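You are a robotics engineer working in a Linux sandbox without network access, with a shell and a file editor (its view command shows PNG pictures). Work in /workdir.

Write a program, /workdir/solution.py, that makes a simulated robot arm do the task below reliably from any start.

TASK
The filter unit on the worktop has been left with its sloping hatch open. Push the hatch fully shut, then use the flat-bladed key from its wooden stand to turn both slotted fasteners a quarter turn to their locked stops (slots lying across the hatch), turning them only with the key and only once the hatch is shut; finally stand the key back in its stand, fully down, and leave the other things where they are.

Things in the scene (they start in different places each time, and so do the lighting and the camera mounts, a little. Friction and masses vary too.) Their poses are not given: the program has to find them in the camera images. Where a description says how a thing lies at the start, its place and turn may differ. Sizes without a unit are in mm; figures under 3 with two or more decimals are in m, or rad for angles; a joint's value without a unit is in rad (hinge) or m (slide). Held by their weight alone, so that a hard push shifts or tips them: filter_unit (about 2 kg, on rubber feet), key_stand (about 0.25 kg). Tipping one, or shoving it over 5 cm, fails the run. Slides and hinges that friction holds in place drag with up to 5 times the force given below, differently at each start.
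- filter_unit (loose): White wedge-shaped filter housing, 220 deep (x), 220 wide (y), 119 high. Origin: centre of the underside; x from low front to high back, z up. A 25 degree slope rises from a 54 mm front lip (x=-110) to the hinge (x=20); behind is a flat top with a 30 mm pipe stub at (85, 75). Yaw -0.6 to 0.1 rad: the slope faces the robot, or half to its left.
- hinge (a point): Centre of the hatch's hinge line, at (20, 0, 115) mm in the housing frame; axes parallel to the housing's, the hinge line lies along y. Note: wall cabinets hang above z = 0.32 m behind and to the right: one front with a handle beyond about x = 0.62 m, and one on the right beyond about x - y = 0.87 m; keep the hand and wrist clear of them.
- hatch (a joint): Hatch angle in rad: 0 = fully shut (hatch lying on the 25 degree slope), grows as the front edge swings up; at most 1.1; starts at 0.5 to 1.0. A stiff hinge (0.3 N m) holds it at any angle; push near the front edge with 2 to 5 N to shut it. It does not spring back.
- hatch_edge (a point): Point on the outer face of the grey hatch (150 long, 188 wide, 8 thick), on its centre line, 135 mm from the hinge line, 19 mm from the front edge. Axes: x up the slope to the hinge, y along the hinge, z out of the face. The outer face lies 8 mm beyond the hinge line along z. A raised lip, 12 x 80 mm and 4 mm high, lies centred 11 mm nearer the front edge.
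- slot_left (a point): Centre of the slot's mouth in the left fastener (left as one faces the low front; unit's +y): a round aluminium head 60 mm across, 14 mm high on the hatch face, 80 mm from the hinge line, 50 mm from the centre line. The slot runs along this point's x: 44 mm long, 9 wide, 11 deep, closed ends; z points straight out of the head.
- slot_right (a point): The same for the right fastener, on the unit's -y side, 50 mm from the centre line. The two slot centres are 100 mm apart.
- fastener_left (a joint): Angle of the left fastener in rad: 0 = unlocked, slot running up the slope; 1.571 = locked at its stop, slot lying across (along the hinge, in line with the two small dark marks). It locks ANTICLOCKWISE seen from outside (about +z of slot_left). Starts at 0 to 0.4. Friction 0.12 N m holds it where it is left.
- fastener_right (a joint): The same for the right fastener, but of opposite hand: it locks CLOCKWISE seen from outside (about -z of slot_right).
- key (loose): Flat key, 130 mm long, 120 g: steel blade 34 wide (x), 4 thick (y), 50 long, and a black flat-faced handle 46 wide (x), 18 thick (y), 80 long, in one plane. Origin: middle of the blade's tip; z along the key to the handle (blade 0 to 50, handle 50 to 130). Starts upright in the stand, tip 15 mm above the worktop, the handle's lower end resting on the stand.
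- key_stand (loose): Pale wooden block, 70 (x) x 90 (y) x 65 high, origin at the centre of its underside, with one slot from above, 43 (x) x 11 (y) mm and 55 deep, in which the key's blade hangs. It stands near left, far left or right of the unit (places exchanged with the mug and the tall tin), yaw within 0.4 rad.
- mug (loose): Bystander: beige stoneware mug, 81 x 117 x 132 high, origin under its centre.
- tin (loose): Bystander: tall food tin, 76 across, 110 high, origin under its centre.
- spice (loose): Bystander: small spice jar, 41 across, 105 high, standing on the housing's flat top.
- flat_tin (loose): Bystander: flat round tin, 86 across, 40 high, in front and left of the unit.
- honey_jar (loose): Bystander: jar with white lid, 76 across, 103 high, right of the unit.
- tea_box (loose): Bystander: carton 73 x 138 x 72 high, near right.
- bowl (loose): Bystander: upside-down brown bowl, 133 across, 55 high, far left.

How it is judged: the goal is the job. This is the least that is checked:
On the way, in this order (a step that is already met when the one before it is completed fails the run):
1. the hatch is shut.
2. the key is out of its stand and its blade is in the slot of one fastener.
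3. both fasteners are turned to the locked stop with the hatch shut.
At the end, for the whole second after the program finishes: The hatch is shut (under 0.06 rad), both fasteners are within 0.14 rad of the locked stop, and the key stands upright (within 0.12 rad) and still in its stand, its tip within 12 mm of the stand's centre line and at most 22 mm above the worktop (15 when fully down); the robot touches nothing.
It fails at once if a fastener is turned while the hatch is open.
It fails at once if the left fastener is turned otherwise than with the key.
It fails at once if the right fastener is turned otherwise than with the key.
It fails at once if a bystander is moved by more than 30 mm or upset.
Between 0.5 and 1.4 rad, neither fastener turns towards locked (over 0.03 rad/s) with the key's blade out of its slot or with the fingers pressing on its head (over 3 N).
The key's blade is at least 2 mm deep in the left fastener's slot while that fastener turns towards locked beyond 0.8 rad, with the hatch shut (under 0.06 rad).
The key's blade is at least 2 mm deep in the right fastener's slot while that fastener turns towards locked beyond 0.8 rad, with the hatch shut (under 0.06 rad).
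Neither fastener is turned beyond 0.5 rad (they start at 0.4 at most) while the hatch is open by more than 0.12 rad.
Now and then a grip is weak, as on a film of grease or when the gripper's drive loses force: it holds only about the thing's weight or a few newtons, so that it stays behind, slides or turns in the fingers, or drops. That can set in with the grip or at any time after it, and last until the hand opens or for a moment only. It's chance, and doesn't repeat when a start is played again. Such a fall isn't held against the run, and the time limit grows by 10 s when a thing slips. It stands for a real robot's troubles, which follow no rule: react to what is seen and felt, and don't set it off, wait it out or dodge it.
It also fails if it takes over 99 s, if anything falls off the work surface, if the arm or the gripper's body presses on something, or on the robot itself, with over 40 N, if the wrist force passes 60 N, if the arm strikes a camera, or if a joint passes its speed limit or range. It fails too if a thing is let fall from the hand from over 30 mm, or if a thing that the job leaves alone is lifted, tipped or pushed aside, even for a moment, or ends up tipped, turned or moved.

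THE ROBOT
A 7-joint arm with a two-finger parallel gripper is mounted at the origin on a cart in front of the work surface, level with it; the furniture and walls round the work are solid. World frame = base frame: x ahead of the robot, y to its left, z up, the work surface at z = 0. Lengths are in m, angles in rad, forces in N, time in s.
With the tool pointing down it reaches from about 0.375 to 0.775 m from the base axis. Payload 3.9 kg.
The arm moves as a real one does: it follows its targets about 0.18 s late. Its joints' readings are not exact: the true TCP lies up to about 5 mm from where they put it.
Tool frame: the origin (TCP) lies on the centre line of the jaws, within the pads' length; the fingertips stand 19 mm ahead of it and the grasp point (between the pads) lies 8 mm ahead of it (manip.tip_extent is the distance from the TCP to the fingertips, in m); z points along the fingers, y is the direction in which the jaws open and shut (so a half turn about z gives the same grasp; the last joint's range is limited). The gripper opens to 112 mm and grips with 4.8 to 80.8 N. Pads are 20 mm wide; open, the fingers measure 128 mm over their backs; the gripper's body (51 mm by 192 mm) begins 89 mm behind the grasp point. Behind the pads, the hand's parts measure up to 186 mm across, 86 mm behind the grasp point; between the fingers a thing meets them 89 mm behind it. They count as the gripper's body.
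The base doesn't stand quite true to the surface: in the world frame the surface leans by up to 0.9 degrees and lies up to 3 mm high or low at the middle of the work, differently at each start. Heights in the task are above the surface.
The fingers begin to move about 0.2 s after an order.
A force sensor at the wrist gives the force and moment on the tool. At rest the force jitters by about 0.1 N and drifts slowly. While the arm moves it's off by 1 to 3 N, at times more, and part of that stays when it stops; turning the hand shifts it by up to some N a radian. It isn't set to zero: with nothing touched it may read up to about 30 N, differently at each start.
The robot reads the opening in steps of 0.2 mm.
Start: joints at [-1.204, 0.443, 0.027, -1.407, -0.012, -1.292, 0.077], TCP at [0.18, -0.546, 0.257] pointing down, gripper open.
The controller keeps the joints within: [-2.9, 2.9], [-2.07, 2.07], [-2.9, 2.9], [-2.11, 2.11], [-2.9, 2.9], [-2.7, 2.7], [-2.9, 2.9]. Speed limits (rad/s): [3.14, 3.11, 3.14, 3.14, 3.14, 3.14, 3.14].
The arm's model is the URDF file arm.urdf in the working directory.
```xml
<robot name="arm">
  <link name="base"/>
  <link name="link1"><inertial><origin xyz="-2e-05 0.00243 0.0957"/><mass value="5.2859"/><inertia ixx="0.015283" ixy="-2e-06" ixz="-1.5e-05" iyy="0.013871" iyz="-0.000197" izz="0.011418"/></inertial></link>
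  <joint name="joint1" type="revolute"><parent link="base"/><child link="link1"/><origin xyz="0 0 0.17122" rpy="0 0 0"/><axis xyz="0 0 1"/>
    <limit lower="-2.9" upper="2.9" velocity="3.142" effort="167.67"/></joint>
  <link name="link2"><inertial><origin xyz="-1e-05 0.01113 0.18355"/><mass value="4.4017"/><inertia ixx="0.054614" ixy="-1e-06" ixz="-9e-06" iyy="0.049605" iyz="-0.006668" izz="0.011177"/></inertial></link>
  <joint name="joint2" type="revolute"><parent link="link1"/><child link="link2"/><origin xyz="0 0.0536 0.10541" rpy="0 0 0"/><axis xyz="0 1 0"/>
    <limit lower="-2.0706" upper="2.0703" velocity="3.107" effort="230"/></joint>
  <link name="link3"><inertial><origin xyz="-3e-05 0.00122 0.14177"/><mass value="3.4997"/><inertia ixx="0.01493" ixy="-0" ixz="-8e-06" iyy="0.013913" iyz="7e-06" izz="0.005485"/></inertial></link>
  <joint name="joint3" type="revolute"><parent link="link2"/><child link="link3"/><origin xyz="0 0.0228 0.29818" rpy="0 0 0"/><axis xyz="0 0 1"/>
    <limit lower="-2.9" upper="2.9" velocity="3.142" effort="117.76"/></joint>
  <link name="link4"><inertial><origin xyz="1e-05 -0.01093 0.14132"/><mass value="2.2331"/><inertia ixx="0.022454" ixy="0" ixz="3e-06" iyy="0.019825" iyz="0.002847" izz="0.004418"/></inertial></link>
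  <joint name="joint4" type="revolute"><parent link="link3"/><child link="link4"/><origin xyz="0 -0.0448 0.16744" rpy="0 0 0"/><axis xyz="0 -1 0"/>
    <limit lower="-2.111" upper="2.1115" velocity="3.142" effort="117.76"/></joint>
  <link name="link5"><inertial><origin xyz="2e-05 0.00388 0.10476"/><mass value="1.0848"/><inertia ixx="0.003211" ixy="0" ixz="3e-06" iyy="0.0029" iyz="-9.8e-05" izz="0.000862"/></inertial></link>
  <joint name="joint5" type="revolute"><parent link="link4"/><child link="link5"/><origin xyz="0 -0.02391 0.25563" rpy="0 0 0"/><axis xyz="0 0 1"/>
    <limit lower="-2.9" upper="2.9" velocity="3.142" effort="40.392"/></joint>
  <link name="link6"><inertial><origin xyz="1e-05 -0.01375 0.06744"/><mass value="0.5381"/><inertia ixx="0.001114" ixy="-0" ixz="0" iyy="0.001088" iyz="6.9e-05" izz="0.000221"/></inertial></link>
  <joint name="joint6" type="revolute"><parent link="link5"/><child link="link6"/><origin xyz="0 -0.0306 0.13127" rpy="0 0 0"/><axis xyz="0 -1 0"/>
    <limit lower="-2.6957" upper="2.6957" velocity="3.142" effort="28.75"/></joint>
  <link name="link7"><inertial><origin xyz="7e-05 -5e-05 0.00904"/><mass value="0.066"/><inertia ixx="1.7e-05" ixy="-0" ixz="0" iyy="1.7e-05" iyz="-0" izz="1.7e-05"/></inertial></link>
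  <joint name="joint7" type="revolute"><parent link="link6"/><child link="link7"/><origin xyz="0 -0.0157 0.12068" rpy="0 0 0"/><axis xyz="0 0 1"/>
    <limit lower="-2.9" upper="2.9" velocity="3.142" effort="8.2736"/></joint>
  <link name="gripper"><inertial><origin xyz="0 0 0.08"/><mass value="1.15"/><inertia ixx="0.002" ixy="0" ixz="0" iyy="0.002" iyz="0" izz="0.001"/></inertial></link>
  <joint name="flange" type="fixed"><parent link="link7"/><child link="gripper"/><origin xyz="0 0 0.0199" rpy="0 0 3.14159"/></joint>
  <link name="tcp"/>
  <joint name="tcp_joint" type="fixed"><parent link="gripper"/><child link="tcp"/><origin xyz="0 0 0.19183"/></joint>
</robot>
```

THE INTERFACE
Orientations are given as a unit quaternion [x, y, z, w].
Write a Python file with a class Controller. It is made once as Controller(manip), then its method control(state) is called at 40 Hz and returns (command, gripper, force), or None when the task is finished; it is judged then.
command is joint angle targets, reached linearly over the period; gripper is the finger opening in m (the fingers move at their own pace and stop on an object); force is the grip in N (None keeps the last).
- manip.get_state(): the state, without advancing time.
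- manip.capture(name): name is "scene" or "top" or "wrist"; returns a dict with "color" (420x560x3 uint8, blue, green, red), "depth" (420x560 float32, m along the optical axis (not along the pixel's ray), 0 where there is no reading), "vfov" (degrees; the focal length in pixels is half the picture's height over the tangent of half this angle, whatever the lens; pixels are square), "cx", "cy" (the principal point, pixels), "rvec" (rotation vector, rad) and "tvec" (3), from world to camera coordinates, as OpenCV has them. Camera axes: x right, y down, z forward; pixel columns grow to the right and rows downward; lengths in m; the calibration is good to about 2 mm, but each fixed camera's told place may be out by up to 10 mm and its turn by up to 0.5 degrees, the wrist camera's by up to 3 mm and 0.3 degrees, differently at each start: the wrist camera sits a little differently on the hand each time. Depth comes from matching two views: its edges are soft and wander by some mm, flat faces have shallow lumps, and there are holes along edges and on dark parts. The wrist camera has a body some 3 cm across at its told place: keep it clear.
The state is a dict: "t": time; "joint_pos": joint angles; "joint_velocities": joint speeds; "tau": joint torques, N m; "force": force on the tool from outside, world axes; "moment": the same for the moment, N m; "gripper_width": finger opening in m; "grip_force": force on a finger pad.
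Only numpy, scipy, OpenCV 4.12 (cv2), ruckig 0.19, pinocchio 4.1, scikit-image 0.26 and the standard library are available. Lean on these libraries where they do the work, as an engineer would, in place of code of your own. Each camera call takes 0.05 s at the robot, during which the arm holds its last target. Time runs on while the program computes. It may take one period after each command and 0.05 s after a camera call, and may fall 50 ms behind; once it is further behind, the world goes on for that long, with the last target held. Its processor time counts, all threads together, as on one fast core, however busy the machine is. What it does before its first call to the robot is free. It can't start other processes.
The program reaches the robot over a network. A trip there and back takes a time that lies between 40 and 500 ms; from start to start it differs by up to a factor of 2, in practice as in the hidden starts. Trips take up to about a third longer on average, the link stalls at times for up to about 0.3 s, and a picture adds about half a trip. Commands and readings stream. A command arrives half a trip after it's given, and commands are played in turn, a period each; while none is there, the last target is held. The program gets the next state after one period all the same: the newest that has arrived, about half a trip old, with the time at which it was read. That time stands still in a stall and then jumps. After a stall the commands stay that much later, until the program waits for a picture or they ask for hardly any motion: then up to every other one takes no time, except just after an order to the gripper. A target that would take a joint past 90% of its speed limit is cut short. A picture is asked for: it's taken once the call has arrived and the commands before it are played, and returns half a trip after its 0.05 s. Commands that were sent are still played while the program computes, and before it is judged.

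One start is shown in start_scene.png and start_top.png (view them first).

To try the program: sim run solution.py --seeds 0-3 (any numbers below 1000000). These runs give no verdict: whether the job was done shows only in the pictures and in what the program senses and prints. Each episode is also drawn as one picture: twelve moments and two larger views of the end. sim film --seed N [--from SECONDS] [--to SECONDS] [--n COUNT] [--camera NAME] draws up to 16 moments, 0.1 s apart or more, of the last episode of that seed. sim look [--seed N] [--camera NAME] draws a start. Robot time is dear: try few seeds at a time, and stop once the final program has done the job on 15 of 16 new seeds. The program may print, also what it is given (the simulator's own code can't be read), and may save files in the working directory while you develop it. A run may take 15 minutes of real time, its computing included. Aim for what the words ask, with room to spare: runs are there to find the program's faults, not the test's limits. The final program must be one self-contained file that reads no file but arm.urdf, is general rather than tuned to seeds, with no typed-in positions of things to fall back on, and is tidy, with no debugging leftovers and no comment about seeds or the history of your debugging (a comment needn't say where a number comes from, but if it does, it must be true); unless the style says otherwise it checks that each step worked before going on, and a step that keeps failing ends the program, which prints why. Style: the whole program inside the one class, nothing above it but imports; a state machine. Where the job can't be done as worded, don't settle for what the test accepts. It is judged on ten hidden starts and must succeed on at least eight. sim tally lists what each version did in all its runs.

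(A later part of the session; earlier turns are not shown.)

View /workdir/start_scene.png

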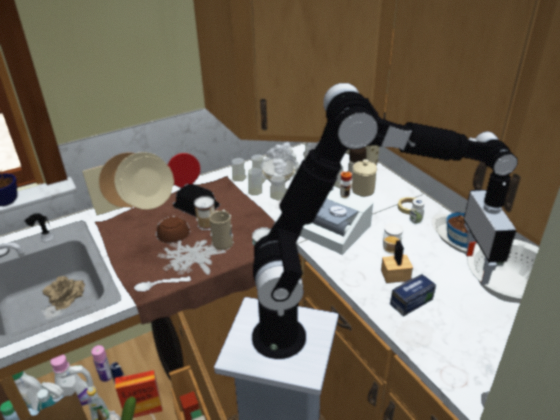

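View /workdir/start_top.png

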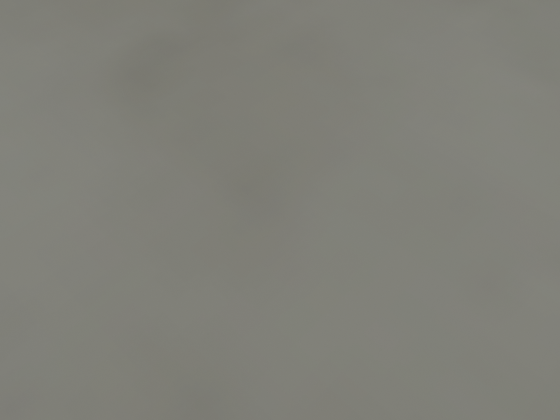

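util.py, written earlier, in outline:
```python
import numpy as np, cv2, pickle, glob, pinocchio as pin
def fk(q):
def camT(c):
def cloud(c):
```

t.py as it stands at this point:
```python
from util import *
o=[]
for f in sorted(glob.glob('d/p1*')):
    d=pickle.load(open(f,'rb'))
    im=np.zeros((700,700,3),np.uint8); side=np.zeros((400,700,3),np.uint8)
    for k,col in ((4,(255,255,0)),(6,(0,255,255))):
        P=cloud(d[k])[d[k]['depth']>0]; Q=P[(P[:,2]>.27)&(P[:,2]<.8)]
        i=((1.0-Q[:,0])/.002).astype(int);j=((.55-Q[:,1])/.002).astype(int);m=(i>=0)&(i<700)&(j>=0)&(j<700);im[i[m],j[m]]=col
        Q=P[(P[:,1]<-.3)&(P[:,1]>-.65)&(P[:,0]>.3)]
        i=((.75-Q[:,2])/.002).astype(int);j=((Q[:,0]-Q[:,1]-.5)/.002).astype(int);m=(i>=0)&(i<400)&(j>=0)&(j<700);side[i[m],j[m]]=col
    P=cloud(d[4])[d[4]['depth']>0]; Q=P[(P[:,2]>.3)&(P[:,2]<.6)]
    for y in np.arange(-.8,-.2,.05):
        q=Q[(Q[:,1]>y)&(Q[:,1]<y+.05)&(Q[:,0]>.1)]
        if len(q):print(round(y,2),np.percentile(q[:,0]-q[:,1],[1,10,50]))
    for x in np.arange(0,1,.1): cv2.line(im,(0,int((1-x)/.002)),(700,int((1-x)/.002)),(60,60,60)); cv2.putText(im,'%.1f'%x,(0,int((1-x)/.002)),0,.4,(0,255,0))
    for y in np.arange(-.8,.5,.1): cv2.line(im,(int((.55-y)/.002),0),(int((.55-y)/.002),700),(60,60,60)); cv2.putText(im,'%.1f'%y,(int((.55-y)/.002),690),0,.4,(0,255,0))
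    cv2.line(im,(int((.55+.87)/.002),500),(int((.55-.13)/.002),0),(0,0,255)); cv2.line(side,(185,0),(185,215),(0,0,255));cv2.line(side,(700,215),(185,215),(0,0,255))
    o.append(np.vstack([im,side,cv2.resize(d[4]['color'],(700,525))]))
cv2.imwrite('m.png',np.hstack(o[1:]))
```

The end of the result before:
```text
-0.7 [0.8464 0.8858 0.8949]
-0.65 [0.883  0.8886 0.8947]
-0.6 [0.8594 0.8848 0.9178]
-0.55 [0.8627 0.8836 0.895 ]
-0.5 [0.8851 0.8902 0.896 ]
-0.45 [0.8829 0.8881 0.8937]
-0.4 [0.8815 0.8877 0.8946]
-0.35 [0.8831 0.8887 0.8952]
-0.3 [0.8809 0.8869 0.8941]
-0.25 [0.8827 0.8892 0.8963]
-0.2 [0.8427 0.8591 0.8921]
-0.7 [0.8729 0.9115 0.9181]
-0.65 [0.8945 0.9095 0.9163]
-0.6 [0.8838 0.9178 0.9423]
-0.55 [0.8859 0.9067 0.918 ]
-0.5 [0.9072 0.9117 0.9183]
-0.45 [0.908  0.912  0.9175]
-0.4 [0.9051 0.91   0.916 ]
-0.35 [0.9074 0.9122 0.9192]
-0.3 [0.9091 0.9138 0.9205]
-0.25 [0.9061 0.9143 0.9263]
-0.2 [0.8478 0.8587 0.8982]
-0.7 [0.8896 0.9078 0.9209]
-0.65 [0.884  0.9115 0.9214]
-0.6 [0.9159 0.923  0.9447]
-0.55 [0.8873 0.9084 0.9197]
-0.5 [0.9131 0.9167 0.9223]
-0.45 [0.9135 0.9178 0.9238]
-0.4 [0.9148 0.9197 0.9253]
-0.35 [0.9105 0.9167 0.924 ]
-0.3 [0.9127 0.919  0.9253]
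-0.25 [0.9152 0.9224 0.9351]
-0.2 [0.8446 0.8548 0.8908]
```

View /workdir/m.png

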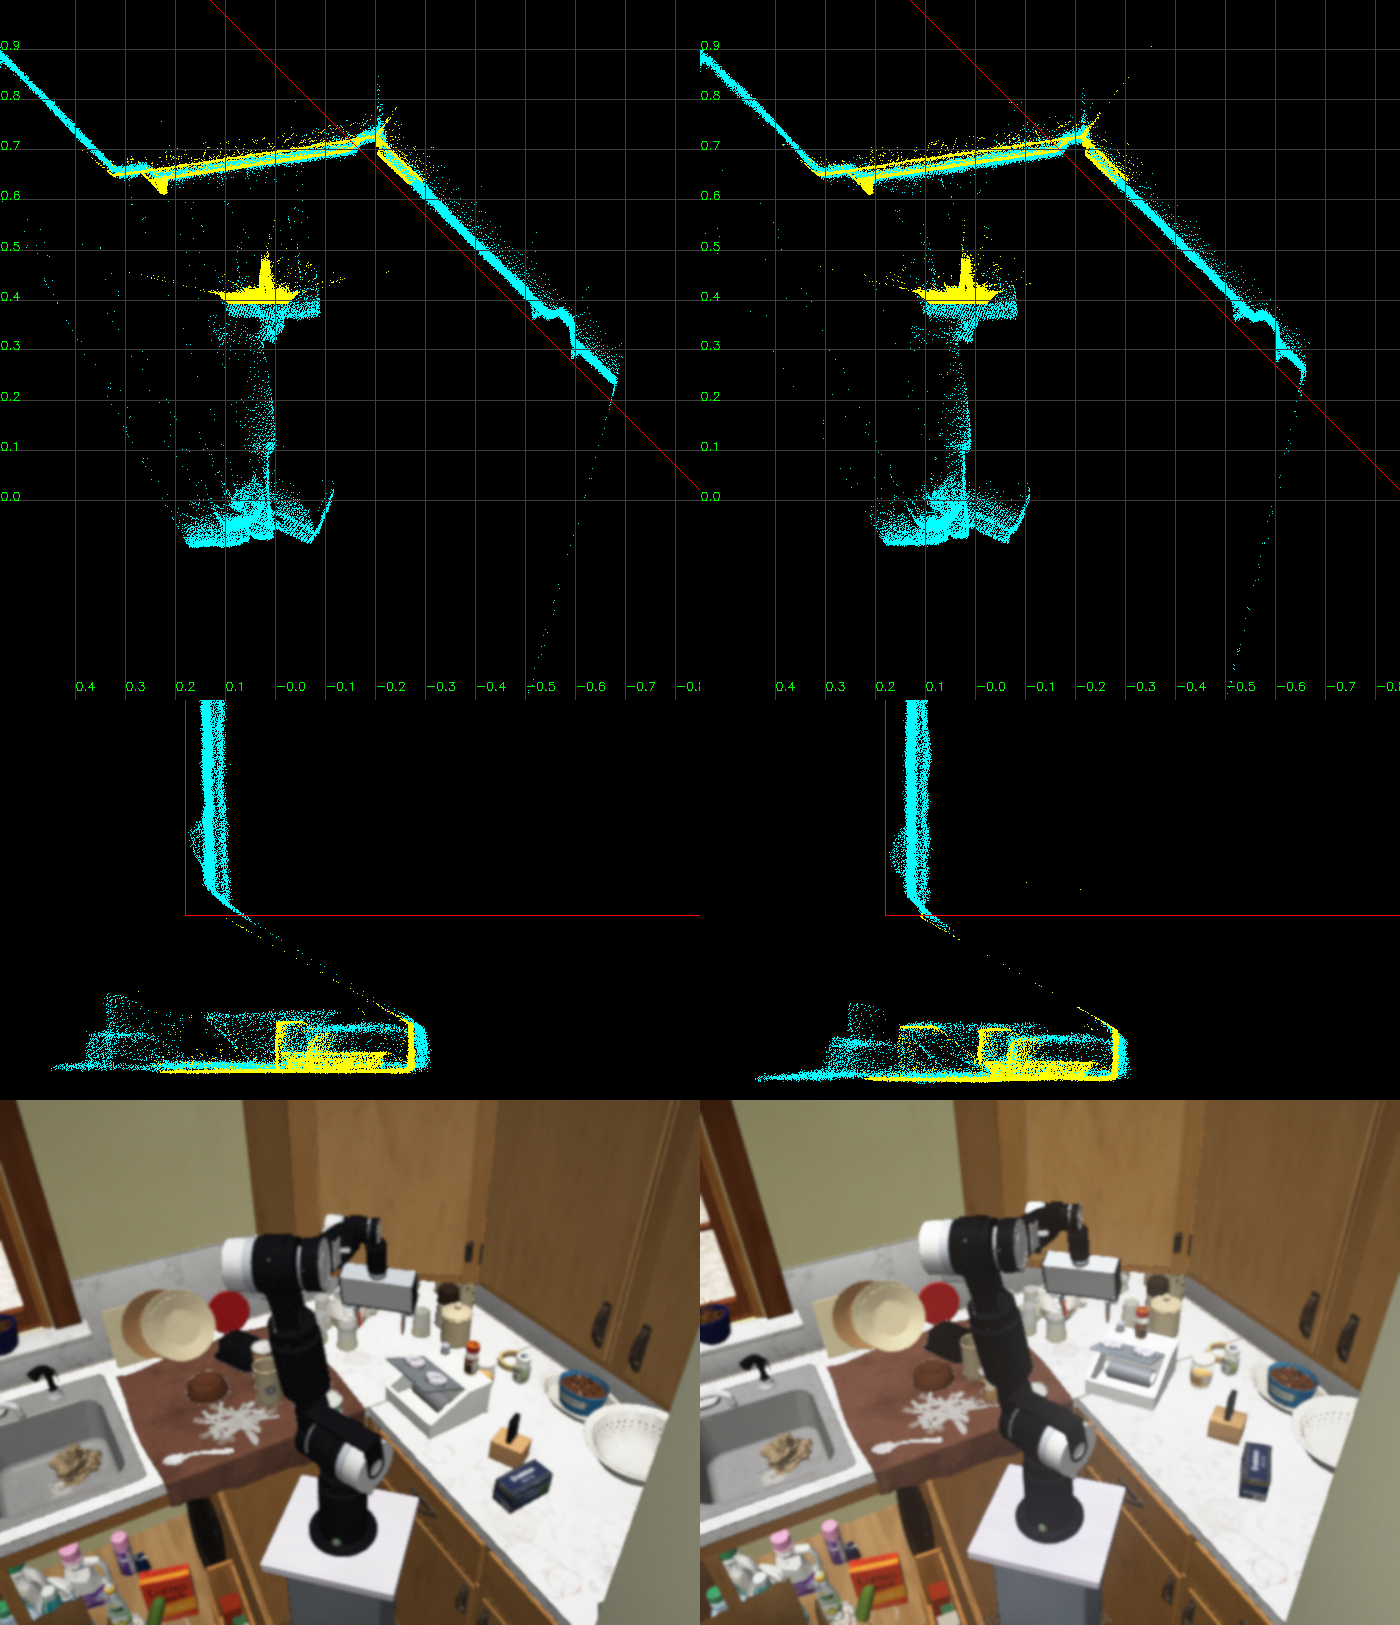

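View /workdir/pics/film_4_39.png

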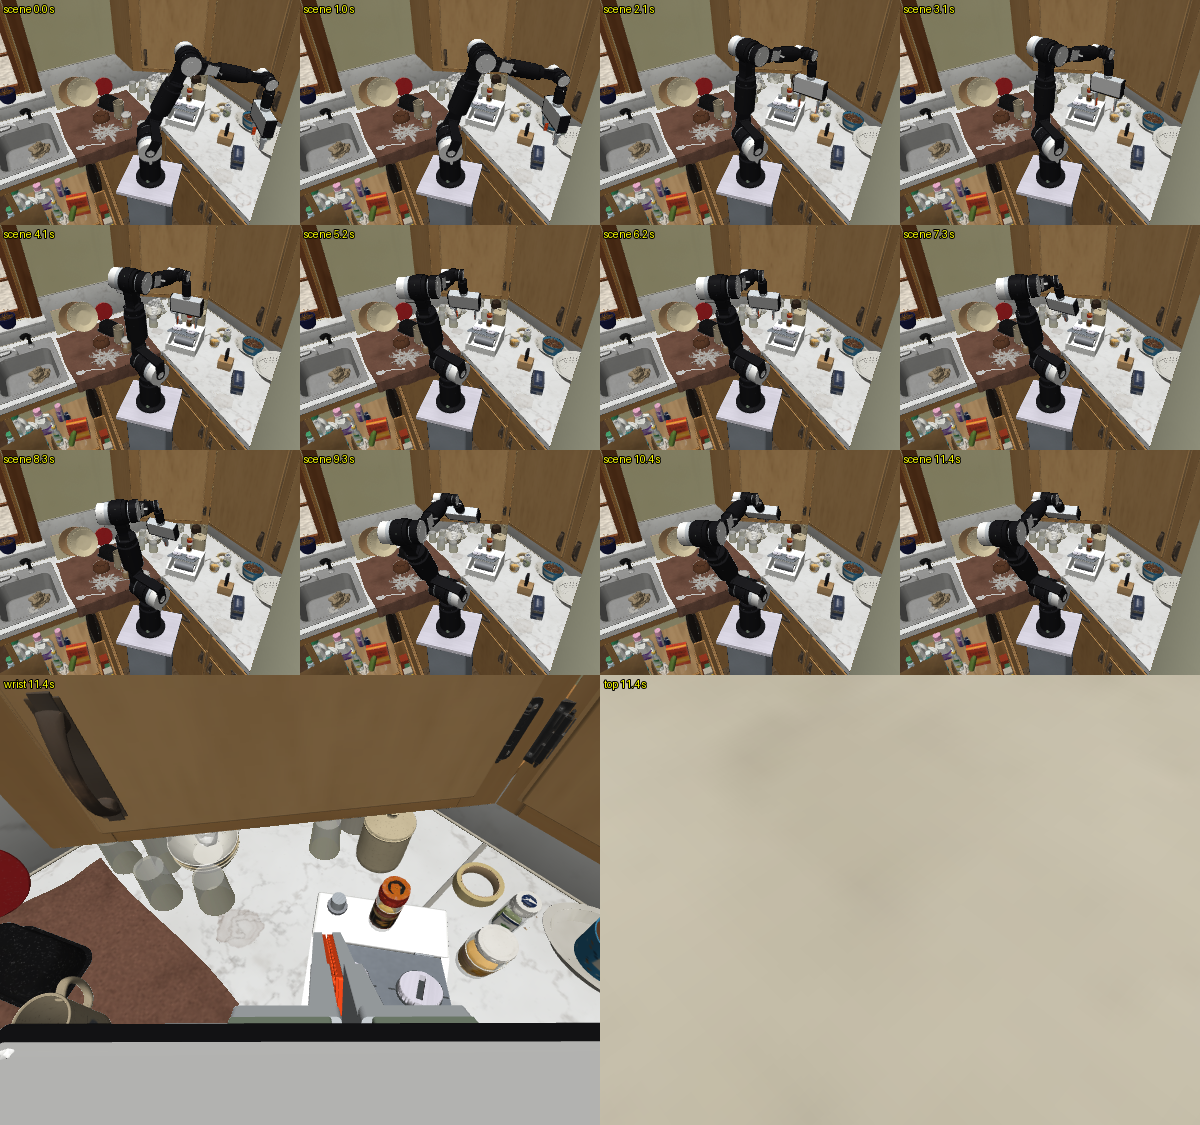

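```bash
cd /workdir; cat > t.py <<'E'
from util import *
o=[]
for f in sorted(glob.glob('d/p1*')):
    d=pickle.load(open(f,'rb'))
    P=cloud(d[6])[d[6]['depth']>0]; q=P[(P[:,2]>.25)&(P[:,1]<-.23)&(P[:,0]-P[:,1]<.93)&(P[:,0]-P[:,1]>.88)]; print('cab bottom',np.percentile(q[:,2],[.1,1,5]),np.median(q[:,0]-q[:,1]))
    print(d[1]['vfov'],d[1]['cx'],d[1]['cy'])
    for k in (1,2,3):
        c=d[k]; T=fk(c['state']['joint_pos']); P=(cloud(c)-T[:3,3])@T[:3,:3]; ok=c['depth']>0
        B=P[355:415,40:520][ok[355:415,40:520]]; m=B.mean(0); n=np.linalg.svd(B-m,full_matrices=False)[2][2]
        col=c['color'].astype(int); red=(col[...,2]>2*col[...,1])&(col[...,2]>50)&ok&(P[...,2]<.03)
        L=P[red&(P[...,1]<0)];R=P[red&(P[...,1]>0)]
        print('body',m*1e3,n,'pads',np.median(L,0)*1e3,np.median(R,0)*1e3)
    # pads projected on their nominal planes
    C=np.linalg.inv(T)@camT(c); fo=210/np.tan(np.radians(c['vfov'])/2); c=d[1]; row=[]
    for y in(-.056,.056):
        z,x=np.mgrid[.03:-.06:-.0002,-.025:.025:.0002]; Q=(np.dstack([x,x*0+y,z])-C[:3,3])@C[:3,:3]
        row.append(cv2.remap(c['color'],(Q[...,0]/Q[...,2]*fo+c['cx']).astype('f'),(Q[...,1]/Q[...,2]*fo+c['cy']).astype('f'),1))
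    row.append(cv2.resize(c['color'][225:350,120:480],(1296,len(row[0])),interpolation=0))
    o.append(np.hstack(row))
cv2.imwrite('m.png',np.vstack(o))
from scipy.spatial.transform import Rotation as Ro
def ik(p,R,q3):
    q=np.array([np.arctan2(p[1],p[0])-q3,0.1,q3,-1.8,0,-1,0]);fr=[0,1,3,4,5,6]
    for i in range(60):
        T=fk(q); e=np.r_[p-T[:3,3],pin.log3(R@T[:3,:3].T)]
        J=pin.computeFrameJacobian(M,D,q,F,pin.LOCAL_WORLD_ALIGNED)[:,fr]; dq=np.linalg.solve(J.T@J+1e-5*np.eye(6),J.T@e); q[fr]+=dq/max(1,abs(dq).max()/.2)
    return q,round(np.linalg.norm(e),4),np.linalg.svd(J)[1][-1].round(3)
for q3 in (0,-.6,-.9,-1.1):
    print(q3)
    for r in(.42,.45,.48,.55,.65):
        R=Ro.from_euler('ZYX',[-.2,-.436,np.pi]).as_matrix(); print(r,*ik(np.array([r,0,.101])-R[:,2]*.074,R,q3),ik(np.array([r,0,.101])-R[:,2]*.108-R[:,0]*.045,R,q3)[0][3].round(2))
    for p in([.41,-.39,.1],[.36,-.2,.1],[.36,.28,.1],[.52,.42,.1]):
        print(p,*ik(np.array(p),Ro.from_euler('ZYX',[0,0,np.pi]).as_matrix(),q3))
E
python3 t.py
```

View /workdir/m.png

```text
cab bottom [0.3429 0.3457 0.3556] 0.9080688510700886
64.62916183789832 279.1459457231128 208.90390051115708
body [  26.7312  -14.1126 -109.8292] [-1.     -0.0004 -0.0054] pads [  3.0313 -57.5365 -21.6444] [  2.8116  55.2793 -15.1213]
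body [  26.7238  -14.0358 -109.8039] [-1.     -0.0008 -0.0047] pads [  3.9934 -57.6241 -17.645 ] [  3.5804  55.3562 -14.5317]
body [  26.7222  -14.0695 -109.7941] [1.     0.0006 0.0056] pads [  4.1155 -57.6596 -17.4385] [  3.7239  55.28   -14.4297]
cab bottom [0.3267 0.3295 0.336 ] 0.9014569568336865
64.62916183789832 279.1459457231128 208.90390051115708
body [  24.1332  -14.1574 -107.0846] [ 1.     -0.004   0.0062] pads [ -0.0074 -55.9481 -22.4459] [  0.0795  56.7049 -18.0243]
body [  24.1296  -14.034  -107.0846] [ 1.     -0.0034  0.0058] pads [  1.6407 -55.9078 -21.3028] [  0.9028  56.8316 -16.6142]
body [  24.1343  -14.0699 -107.068 ] [-1.      0.0035 -0.0045] pads [  1.2904 -55.9893 -21.1625] [  1.0687  56.7557 -16.9563]
cab bottom [0.3392 0.3428 0.35  ] 0.9146878037576636
64.62916183789832 279.1459457231128 208.90390051115708
body [  26.6681  -14.1287 -109.7549] [ 1.     -0.0007  0.0093] pads [  3.6108 -55.3468 -18.2467] [  3.062   58.2325 -15.4375]
body [  26.6499  -14.0725 -109.7351] [ 1.     -0.0008  0.0086] pads [  3.4482 -55.1581 -18.5268] [  2.9802  58.251  -14.948 ]
body [  26.6696  -14.0904 -109.7371] [-1.      0.0005 -0.0094] pads [  3.5076 -55.1947 -18.2729] [  2.8631  58.2536 -14.8953]
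0
0.42 [ 0.2623 -0.0513  0.     -2.4608 -0.5256 -0.3848  0.9176] 0.0 0.082 -2.54
0.45 [ 0.2362  0.0143  0.     -2.3955 -0.5074 -0.376   0.877 ] 0.0 0.086 -2.48
0.48 [ 0.2153  0.0761  0.     -2.3266 -0.4831 -0.3756  0.8343] 0.0 0.091 -2.42
0.55 [ 0.1797  0.2099  0.     -2.1541 -0.4138 -0.3999  0.7315] 0.0 0.108 -2.27
0.65 [ 0.1459  0.3885  0.     -1.8821 -0.3163 -0.4784  0.5985] 0.0 0.144 -2.02
[0.41, -0.39, 0.1] [-0.6921  0.5818  0.     -1.6361 -0.     -0.9237 -0.6921] 0.0 0.225
[0.36, -0.2, 0.1] [-0.4132  0.3253  0.     -2.0752 -0.     -0.7411 -0.4132] 0.0 0.235
[0.36, 0.28, 0.1] [ 0.7458  0.3984  0.     -1.957  -0.     -0.7862  0.7458] 0.0 0.243
[0.52, 0.42, 0.1] [ 0.7372  0.7698  0.     -1.2806 -0.     -1.0911  0.7372] 0.0 0.188
-0.6
0.42 [ 0.8939  0.0564 -0.6    -2.3718 -0.4854 -0.3765  0.923 ] 0.0 0.076 -2.47
0.45 [ 0.8365  0.1438 -0.6    -2.2899 -0.3119 -0.3544  0.7298] 0.0 0.073 -2.41
0.48 [ 0.7857  0.2225 -0.6    -2.2039 -0.1417 -0.3558  0.5457] 0.0 0.076 -2.34
0.55 [ 0.6838  0.3816 -0.6    -2.0029  0.1549 -0.4098  0.2332] 0.0 0.099 -2.15
0.65 [ 0.5688  0.5764 -0.6    -1.7173  0.3636 -0.5317  0.0379] 0.0 0.152 -1.86
[0.41, -0.39, 0.1] [-0.3362  0.7784 -0.6    -1.496   0.4844 -1.0185 -1.0589] 0.0 0.224
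[0.36, -0.2, 0.1] [ 0.0432  0.5138 -0.6    -1.9433  0.3961 -0.8027 -0.7768] 0.0 0.184
[0.36, 0.28, 0.1] [ 1.1744  0.5918 -0.6    -1.8217  0.4285 -0.8605  0.3685] 0.0 0.214
[0.52, 0.42, 0.1] [ 1.0106  0.9574 -0.6    -1.1392  0.5206 -1.1895  0.4251] 0.0 0.188
-0.9
0.42 [ 1.1957  0.1593 -0.9    -2.3233 -0.2632 -0.349   0.7568] 0.0 0.039 -2.46
0.45 [ 1.0949  0.278  -0.9    -2.2184  0.0841 -0.3516  0.3846] 0.0 0.044 -2.38
0.48 [ 1.0088  0.371  -0.9    -2.1222  0.3253 -0.3885  0.126 ] 0.0 0.056 -2.29
0.55 [ 0.8597  0.541  -0.9    -1.9238  0.6134 -0.4988 -0.1653] 0.0 0.096 -2.07
0.65 [ 0.7076  0.7362 -0.9    -1.6484  0.7669 -0.6517 -0.267 ] 0.0 0.158 -1.79
[0.41, -0.39, 0.1] [-0.2208  0.9385 -0.9    -1.4411  0.7706 -1.1365 -1.2487] 0.0 0.224
[0.36, -0.2, 0.1] [ 0.2071  0.6891 -0.9    -1.8854  0.6834 -0.9088 -1.0285] 0.0 0.17
[0.36, 0.28, 0.1] [ 1.3244  0.7655 -0.9    -1.7646  0.7154 -0.9746  0.1329] 0.0 0.203
[0.52, 0.42, 0.1] [ 1.0898  1.0926 -0.9    -1.0872  0.8085 -1.2926  0.2842] 0.0 0.19
-1.1
0.42 [ 1.3262  0.3087 -1.1    -2.2603  0.2044 -0.3525  0.3222] 0.0 0.025 -2.45
0.45 [ 1.1876  0.4306 -1.1    -2.1541  0.5494 -0.4163 -0.0576] 0.0 0.044 -2.37
0.48 [ 1.089   0.5211 -1.1    -2.0677  0.7264 -0.4838 -0.2468] 0.0 0.063 -2.24
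0.55 [ 0.9289  0.687  -1.1    -1.8841  0.9201 -0.622  -0.4202] 0.0 0.109 -2.02
0.65 [ 0.7637  0.8714 -1.1    -1.6167  1.0213 -0.7789 -0.4367] 0.0 0.173 -1.75
[0.41, -0.39, 0.1] [-0.1752  1.0668 -1.1    -1.4143  0.9665 -1.2481 -1.3648] 0.0 0.227
[0.36, -0.2, 0.1] [ 0.2738  0.8479 -1.1    -1.8554  0.8917 -1.033  -1.2067] 0.0 0.175
[0.36, 0.28, 0.1] [ 1.3856  0.9169 -1.1    -1.7357  0.918  -1.0984 -0.0252] 0.0 0.209
[0.52, 0.42, 0.1] [ 1.1186  1.1927 -1.1    -1.0626  1.0036 -1.381   0.2032] 0.0 0.192
```

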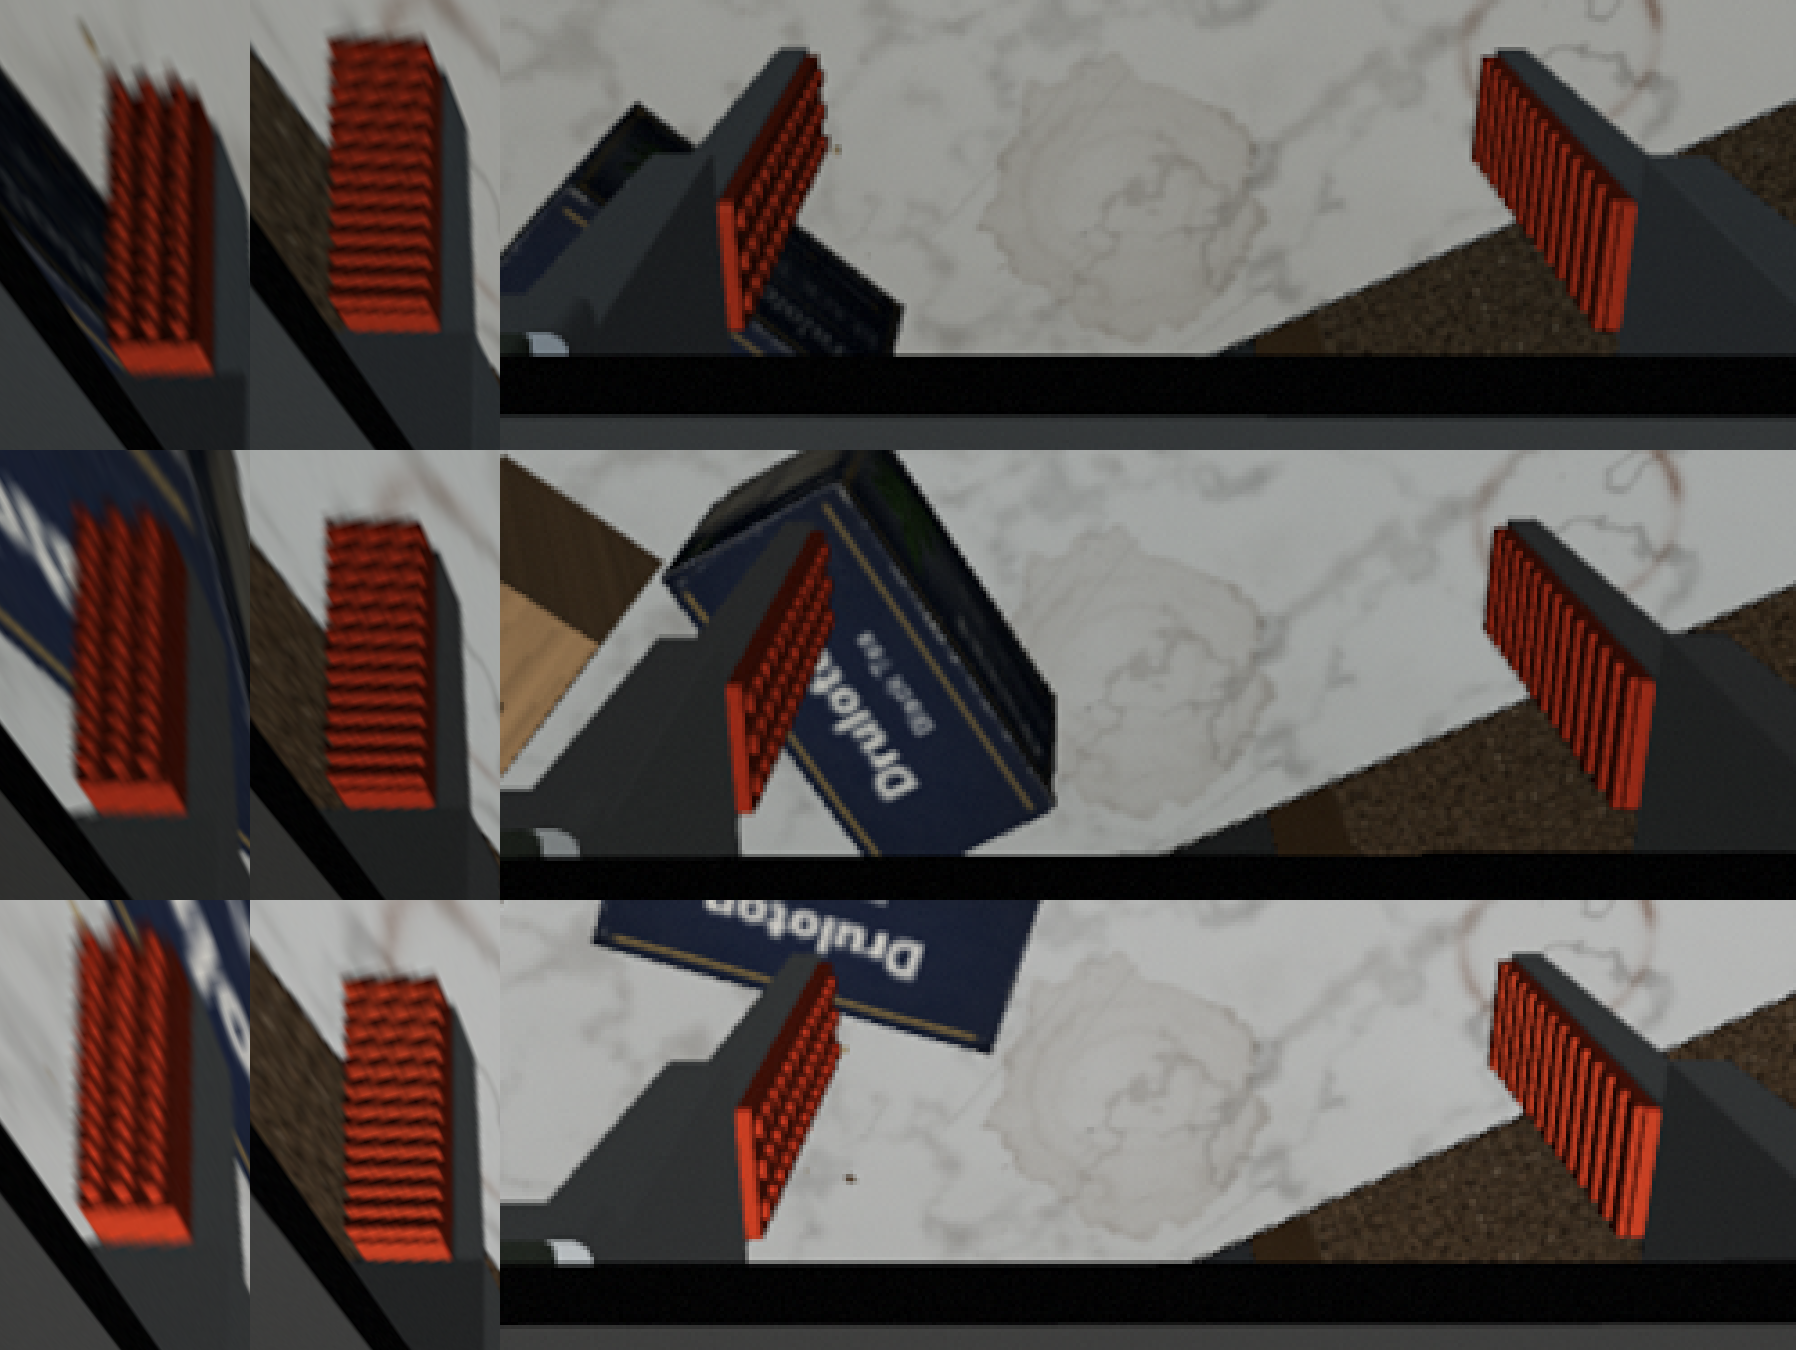

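```bash
cd /workdir; cat > t.py <<'E'
from util import *
from scipy.spatial.transform import Rotation as Ro
def ik(p,R,q3):
    q=np.array([np.arctan2(p[1],p[0])+1,0.7,q3,-1.8,0.7,-.7,0]);fr=[0,1,3,4,5,6]
    for i in range(60):
        T=fk(q); e=np.r_[p-T[:3,3],pin.log3(R@T[:3,:3].T)]
        J=pin.computeFrameJacobian(M,D,q,F,pin.LOCAL_WORLD_ALIGNED)[:,fr]; dq=np.linalg.solve(J.T@J+1e-5*np.eye(6),J.T@e); q[fr]+=dq/max(1,abs(dq).max()/.2)
    return q.round(2),round(np.linalg.norm(e),4),np.linalg.svd(J)[1][-1].round(3),D.oMi[4].translation.round(2)
for q3 in (-1.2,-1.35,-1.5,-1.7):
    print(q3)
    for r in(.42,.45,.48,.55,.65):
      for yaw in (0.2,-.2,-.9):
        R=Ro.from_euler('ZYX',[yaw,-.436,np.pi]).as_matrix(); print(r,yaw,*ik(np.array([r,0,.101])-R[:,2]*.074,R,q3),ik(np.array([r,0,.101])-R[:,2]*.108,R,q3)[0][3])
    for p in([.41,-.39,.1],[.36,-.2,.1],[.40,-.1,.3],[.36,.28,.1],[.52,.42,.1]):
        print(p,*ik(np.array(p),Ro.from_euler('ZYX',[0,0,np.pi]).as_matrix(),q3))
E
python3 t.py
```

```text
-1.2
0.42 0.2 [ 1.05  0.38 -1.2  -2.18  0.95 -0.57 -1.  ] 0.0 0.043 [0.01 0.15 0.72] -2.26
0.42 -0.2 [ 1.34  0.42 -1.2  -2.22  0.54 -0.4  -0.01] 0.0 0.03 [-0.02  0.16  0.72] -2.33
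0.42 -0.9 [ 1.36  0.73 -1.2  -2.04  0.43 -0.67  0.9 ] 0.0 0.094 [-0.    0.29  0.65] -2.02
0.45 0.2 [ 0.95  0.5  -1.2  -2.1   1.08 -0.68 -1.13] 0.0 0.068 [0.06 0.19 0.71] -2.11
0.45 -0.2 [ 1.2   0.53 -1.2  -2.13  0.78 -0.49 -0.29] 0.0 0.052 [0.02 0.21 0.7 ] -2.17
0.45 -0.9 [ 1.27  0.79 -1.2  -1.96  0.51 -0.7   0.8 ] 0.0 0.113 [0.03 0.3  0.63] -1.95
0.48 0.2 [ 0.88  0.59 -1.2  -2.03  1.15 -0.76 -1.18] 0.0 0.091 [0.1  0.21 0.69] -2.03
0.48 -0.2 [ 1.11  0.61 -1.2  -2.05  0.91 -0.56 -0.42] 0.0 0.073 [0.05 0.24 0.68] -2.07
0.48 -0.9 [ 1.2   0.84 -1.2  -1.88  0.58 -0.74  0.73] 0.0 0.133 [0.06 0.32 0.62] -1.87
0.55 0.2 [ 0.76  0.75 -1.2  -1.86  1.25 -0.9  -1.19] 0.0 0.139 [0.17 0.24 0.64] -1.86
0.55 -0.2 [ 0.95  0.77 -1.2  -1.87  1.06 -0.71 -0.53] 0.0 0.12 [0.12 0.28 0.64] -1.88
0.55 -0.9 [ 1.04  0.95 -1.2  -1.7   0.68 -0.82  0.64] 0.0 0.184 [0.13 0.34 0.58] -1.69
0.65 0.2 [ 0.63  0.93 -1.2  -1.6   1.31 -1.03 -1.1 ] 0.0 0.203 [0.25 0.25 0.59] -1.6
0.65 -0.2 [ 0.78  0.95 -1.2  -1.61  1.14 -0.86 -0.51] 0.0 0.182 [0.21 0.29 0.58] -1.61
0.65 -0.9 [ 0.85  1.08 -1.2  -1.41  0.76 -0.95  0.61] 0.0 0.221 [0.21 0.33 0.53] -1.4
[0.41, -0.39, 0.1] [-0.16  1.14 -1.2  -1.4   1.06 -1.31 -1.42] 0.0 0.229 [ 0.41 -0.01  0.51]
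[0.36, -0.2, 0.1] [ 0.29  0.94 -1.2  -1.84  0.99 -1.11 -1.29] 0.0 0.181 [0.32 0.16 0.59]
[0.4, -0.1, 0.3] [ 0.66  0.54 -1.2  -1.59  0.51 -1.37 -0.6 ] 0.0 0.144 [0.12 0.17 0.7 ]
[0.36, 0.28, 0.1] [ 1.4   1.   -1.2  -1.72  1.02 -1.18 -0.1 ] 0.0 0.215 [0.   0.37 0.56]
[0.52, 0.42, 0.1] [ 1.13  1.24 -1.2  -1.05  1.1  -1.43  0.17] 0.0 0.194 [0.13 0.41 0.47]
-1.35
0.42 0.2 [ 1.03  0.56 -1.35 -2.16  1.19 -0.76 -1.24] 0.0 0.058 [0.05 0.22 0.69] -2.19
0.42 -0.2 [ 1.31  0.6  -1.35 -2.17  0.96 -0.55 -0.44] 0.0 0.048 [-0.    0.24  0.69] -2.25
0.42 -0.9 [ 1.35  0.9  -1.35 -2.    0.72 -0.76  0.62] 0.0 0.108 [0.01 0.34 0.6 ] -1.99
0.45 0.2 [ 0.95  0.67 -1.35 -2.09  1.27 -0.86 -1.3 ] 0.0 0.083 [0.09 0.24 0.67] -2.09
0.45 -0.2 [ 1.19  0.7  -1.35 -2.1   1.08 -0.65 -0.57] 0.0 0.07 [0.04 0.27 0.66] -2.11
0.45 -0.9 [ 1.27  0.95 -1.35 -1.93  0.78 -0.8   0.55] 0.0 0.127 [0.04 0.36 0.58] -1.91
0.48 0.2 [ 0.88  0.75 -1.35 -2.02  1.32 -0.93 -1.31] 0.0 0.106 [0.13 0.26 0.65] -2.01
0.48 -0.2 [ 1.11  0.78 -1.35 -2.03  1.16 -0.73 -0.63] 0.0 0.092 [0.07 0.29 0.64] -2.03
0.48 -0.9 [ 1.2   0.99 -1.35 -1.86  0.82 -0.84  0.51] 0.0 0.148 [0.07 0.37 0.57] -1.84
0.55 0.2 [ 0.77  0.9  -1.35 -1.85  1.39 -1.06 -1.28] 0.0 0.155 [0.2  0.28 0.6 ] -1.85
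0.55 -0.2 [ 0.95  0.92 -1.35 -1.86  1.25 -0.86 -0.66] 0.0 0.139 [0.14 0.32 0.59] -1.86
0.55 -0.9 [ 1.05  1.08 -1.35 -1.68  0.89 -0.93  0.47] 0.0 0.196 [0.14 0.37 0.53] -1.66
0.65 0.2 [ 0.64  1.06 -1.35 -1.59  1.45 -1.17 -1.16] 0.0 0.217 [0.27 0.28 0.54] -1.59
0.65 -0.2 [ 0.79  1.07 -1.35 -1.59  1.31 -0.99 -0.59] 0.0 0.198 [0.23 0.32 0.54] -1.6
0.65 -0.9 [ 0.86  1.19 -1.35 -1.4   0.95 -1.04  0.5 ] 0.0 0.221 [0.22 0.36 0.49] -1.38
[0.41, -0.39, 0.1] [-0.16  1.24 -1.35 -1.39  1.21 -1.42 -1.49] 0.0 0.232 [ 0.43 -0.    0.47]
[0.36, -0.2, 0.1] [ 0.3   1.09 -1.35 -1.83  1.14 -1.26 -1.41] 0.0 0.194 [0.36 0.18 0.53]
[0.4, -0.1, 0.3] [ 0.66  0.66 -1.35 -1.57  0.65 -1.43 -0.74] 0.0 0.152 [0.16 0.21 0.67]
[0.36, 0.28, 0.1] [ 1.41  1.14 -1.35 -1.71  1.16 -1.31 -0.2 ] 0.0 0.227 [-0.    0.41  0.51]
[0.52, 0.42, 0.1] [ 1.13  1.32 -1.35 -1.04  1.25 -1.51  0.12] 0.0 0.196 [0.13 0.43 0.43]
-1.5
0.42 0.2 [ 0.98  0.78 -1.5  -2.15  1.38 -1.01 -1.42] 0.0 0.078 [0.11 0.29 0.64] -2.14
0.42 -0.2 [ 1.24  0.82 -1.5  -2.16  1.24 -0.78 -0.73] 0.0 0.072 [0.03 0.32 0.63] -2.16
0.42 -0.9 [ 1.31  1.08 -1.5  -1.98  0.97 -0.91  0.38] 0.0 0.129 [0.03 0.39 0.54] -1.96
0.45 0.2 [ 0.91  0.87 -1.5  -2.08  1.42 -1.09 -1.42] 0.0 0.101 [0.14 0.3  0.61] -2.07
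0.45 -0.2 [ 1.15  0.9  -1.5  -2.09  1.31 -0.87 -0.77] 0.0 0.094 [0.07 0.34 0.6 ] -2.08
0.45 -0.9 [ 1.24  1.12 -1.5  -1.91  1.01 -0.95  0.35] 0.0 0.148 [0.06 0.4  0.52] -1.89
0.48 0.2 [ 0.86  0.94 -1.5  -2.01  1.46 -1.15 -1.41] 0.0 0.123 [0.17 0.31 0.59] -2.0
0.48 -0.2 [ 1.07  0.96 -1.5  -2.02  1.35 -0.93 -0.79] 0.0 0.115 [0.11 0.35 0.58] -2.01
0.48 -0.9 [ 1.17  1.15 -1.5  -1.84  1.04 -0.98  0.33] 0.0 0.167 [0.09 0.4  0.51] -1.82
0.55 0.2 [ 0.76  1.06 -1.5  -1.85  1.53 -1.25 -1.34] 0.0 0.172 [0.23 0.32 0.54] -1.84
0.55 -0.2 [ 0.94  1.08 -1.5  -1.85  1.41 -1.04 -0.76] 0.0 0.161 [0.17 0.36 0.54] -1.85
0.55 -0.9 [ 1.03  1.22 -1.5  -1.66  1.09 -1.06  0.34] 0.0 0.209 [0.15 0.4  0.48] -1.65
0.65 0.2 [ 0.64  1.19 -1.5  -1.59  1.59 -1.32 -1.19] 0.0 0.23 [0.29 0.31 0.49] -1.59
0.65 -0.2 [ 0.78  1.2  -1.5  -1.59  1.46 -1.14 -0.65] 0.0 0.213 [0.25 0.35 0.49] -1.59
0.65 -0.9 [ 0.84  1.3  -1.5  -1.38  1.12 -1.15  0.41] 0.0 0.222 [0.24 0.37 0.45] -1.37
[0.41, -0.39, 0.1] [-0.17  1.35 -1.5  -1.39  1.34 -1.54 -1.54] 0.0 0.235 [ 0.45 -0.    0.42]
[0.36, -0.2, 0.1] [ 0.28  1.25 -1.5  -1.83  1.28 -1.43 -1.51] 0.0 0.208 [0.39 0.19 0.47]
[0.4, -0.1, 0.3] [ 0.63  0.8  -1.5  -1.56  0.8  -1.53 -0.88] 0.0 0.168 [0.2  0.24 0.63]
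[0.36, 0.28, 0.1] [ 1.4   1.29 -1.5  -1.71  1.3  -1.46 -0.29] 0.0 0.238 [0.   0.44 0.45]
[0.52, 0.42, 0.1] [ 1.12  1.4  -1.5  -1.04  1.39 -1.6   0.08] 0.0 0.198 [0.13 0.44 0.4 ]
-1.7
0.42 0.2 [ 0.84  1.1  -1.7  -2.15  1.55 -1.41 -1.58] 0.0 0.106 [0.2  0.35 0.53] -2.13
0.42 -0.2 [ 1.1   1.12 -1.7  -2.15  1.48 -1.15 -0.95] 0.0 0.105 [0.11 0.39 0.52] -2.14
0.42 -0.9 [ 1.22  1.31 -1.7  -1.97  1.22 -1.15  0.14] 0.0 0.159 [0.07 0.44 0.44] -1.95
0.45 0.2 [ 0.8   1.16 -1.7  -2.09  1.59 -1.45 -1.54] 0.0 0.127 [0.23 0.35 0.5 ] -2.07
0.45 -0.2 [ 1.04  1.17 -1.7  -2.09  1.51 -1.21 -0.94] 0.0 0.125 [0.14 0.4  0.5 ] -2.08
0.45 -0.9 [ 1.16  1.34 -1.7  -1.9   1.25 -1.18  0.15] 0.0 0.177 [0.1  0.44 0.43] -1.88
0.48 0.2 [ 0.77  1.2  -1.7  -2.02  1.62 -1.48 -1.5 ] 0.0 0.147 [0.24 0.35 0.48] -2.01
0.48 -0.2 [ 0.98  1.22 -1.7  -2.02  1.54 -1.25 -0.92] 0.0 0.144 [0.17 0.4  0.48] -2.01
0.48 -0.9 [ 1.1   1.36 -1.7  -1.83  1.27 -1.21  0.16] 0.0 0.194 [0.13 0.44 0.42] -1.81
0.55 0.2 [ 0.7   1.29 -1.7  -1.85  1.69 -1.53 -1.38] 0.0 0.194 [0.28 0.34 0.45] -1.85
0.55 -0.2 [ 0.87  1.3  -1.7  -1.85  1.6  -1.32 -0.84] 0.0 0.188 [0.22 0.39 0.44] -1.85
0.55 -0.9 [ 0.98  1.4  -1.7  -1.66  1.3  -1.26  0.2 ] 0.0 0.224 [0.19 0.42 0.4 ] -1.64
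0.65 0.2 [ 0.6   1.36 -1.7  -1.59  1.76 -1.54 -1.21] 0.0 0.241 [0.32 0.32 0.42] -1.59
0.65 -0.2 [ 0.73  1.37 -1.7  -1.59  1.65 -1.35 -0.7 ] 0.0 0.229 [0.28 0.36 0.41] -1.6
0.65 -0.9 [ 0.81  1.44 -1.7  -1.38  1.33 -1.31  0.32] 0.0 0.225 [0.26 0.39 0.38] -1.37
[0.41, -0.39, 0.1] [-0.2   1.5  -1.7  -1.39  1.52 -1.71 -1.6 ] 0.0 0.237 [ 0.47 -0.01  0.35]
[0.36, -0.2, 0.1] [ 0.22  1.46 -1.7  -1.83  1.43 -1.67 -1.62] 0.0 0.225 [0.43 0.18 0.37]
[0.4, -0.1, 0.3] [ 0.56  1.   -1.7  -1.55  1.   -1.69 -1.07] 0.0 0.2 [0.27 0.26 0.57]
[0.36, 0.28, 0.1] [ 1.34  1.48 -1.7  -1.71  1.46 -1.69 -0.38] 0.0 0.246 [0.02 0.47 0.36]
[0.52, 0.42, 0.1] [ 1.09  1.5  -1.7  -1.04  1.58 -1.72  0.05] 0.0 0.199 [0.14 0.45 0.35]
```

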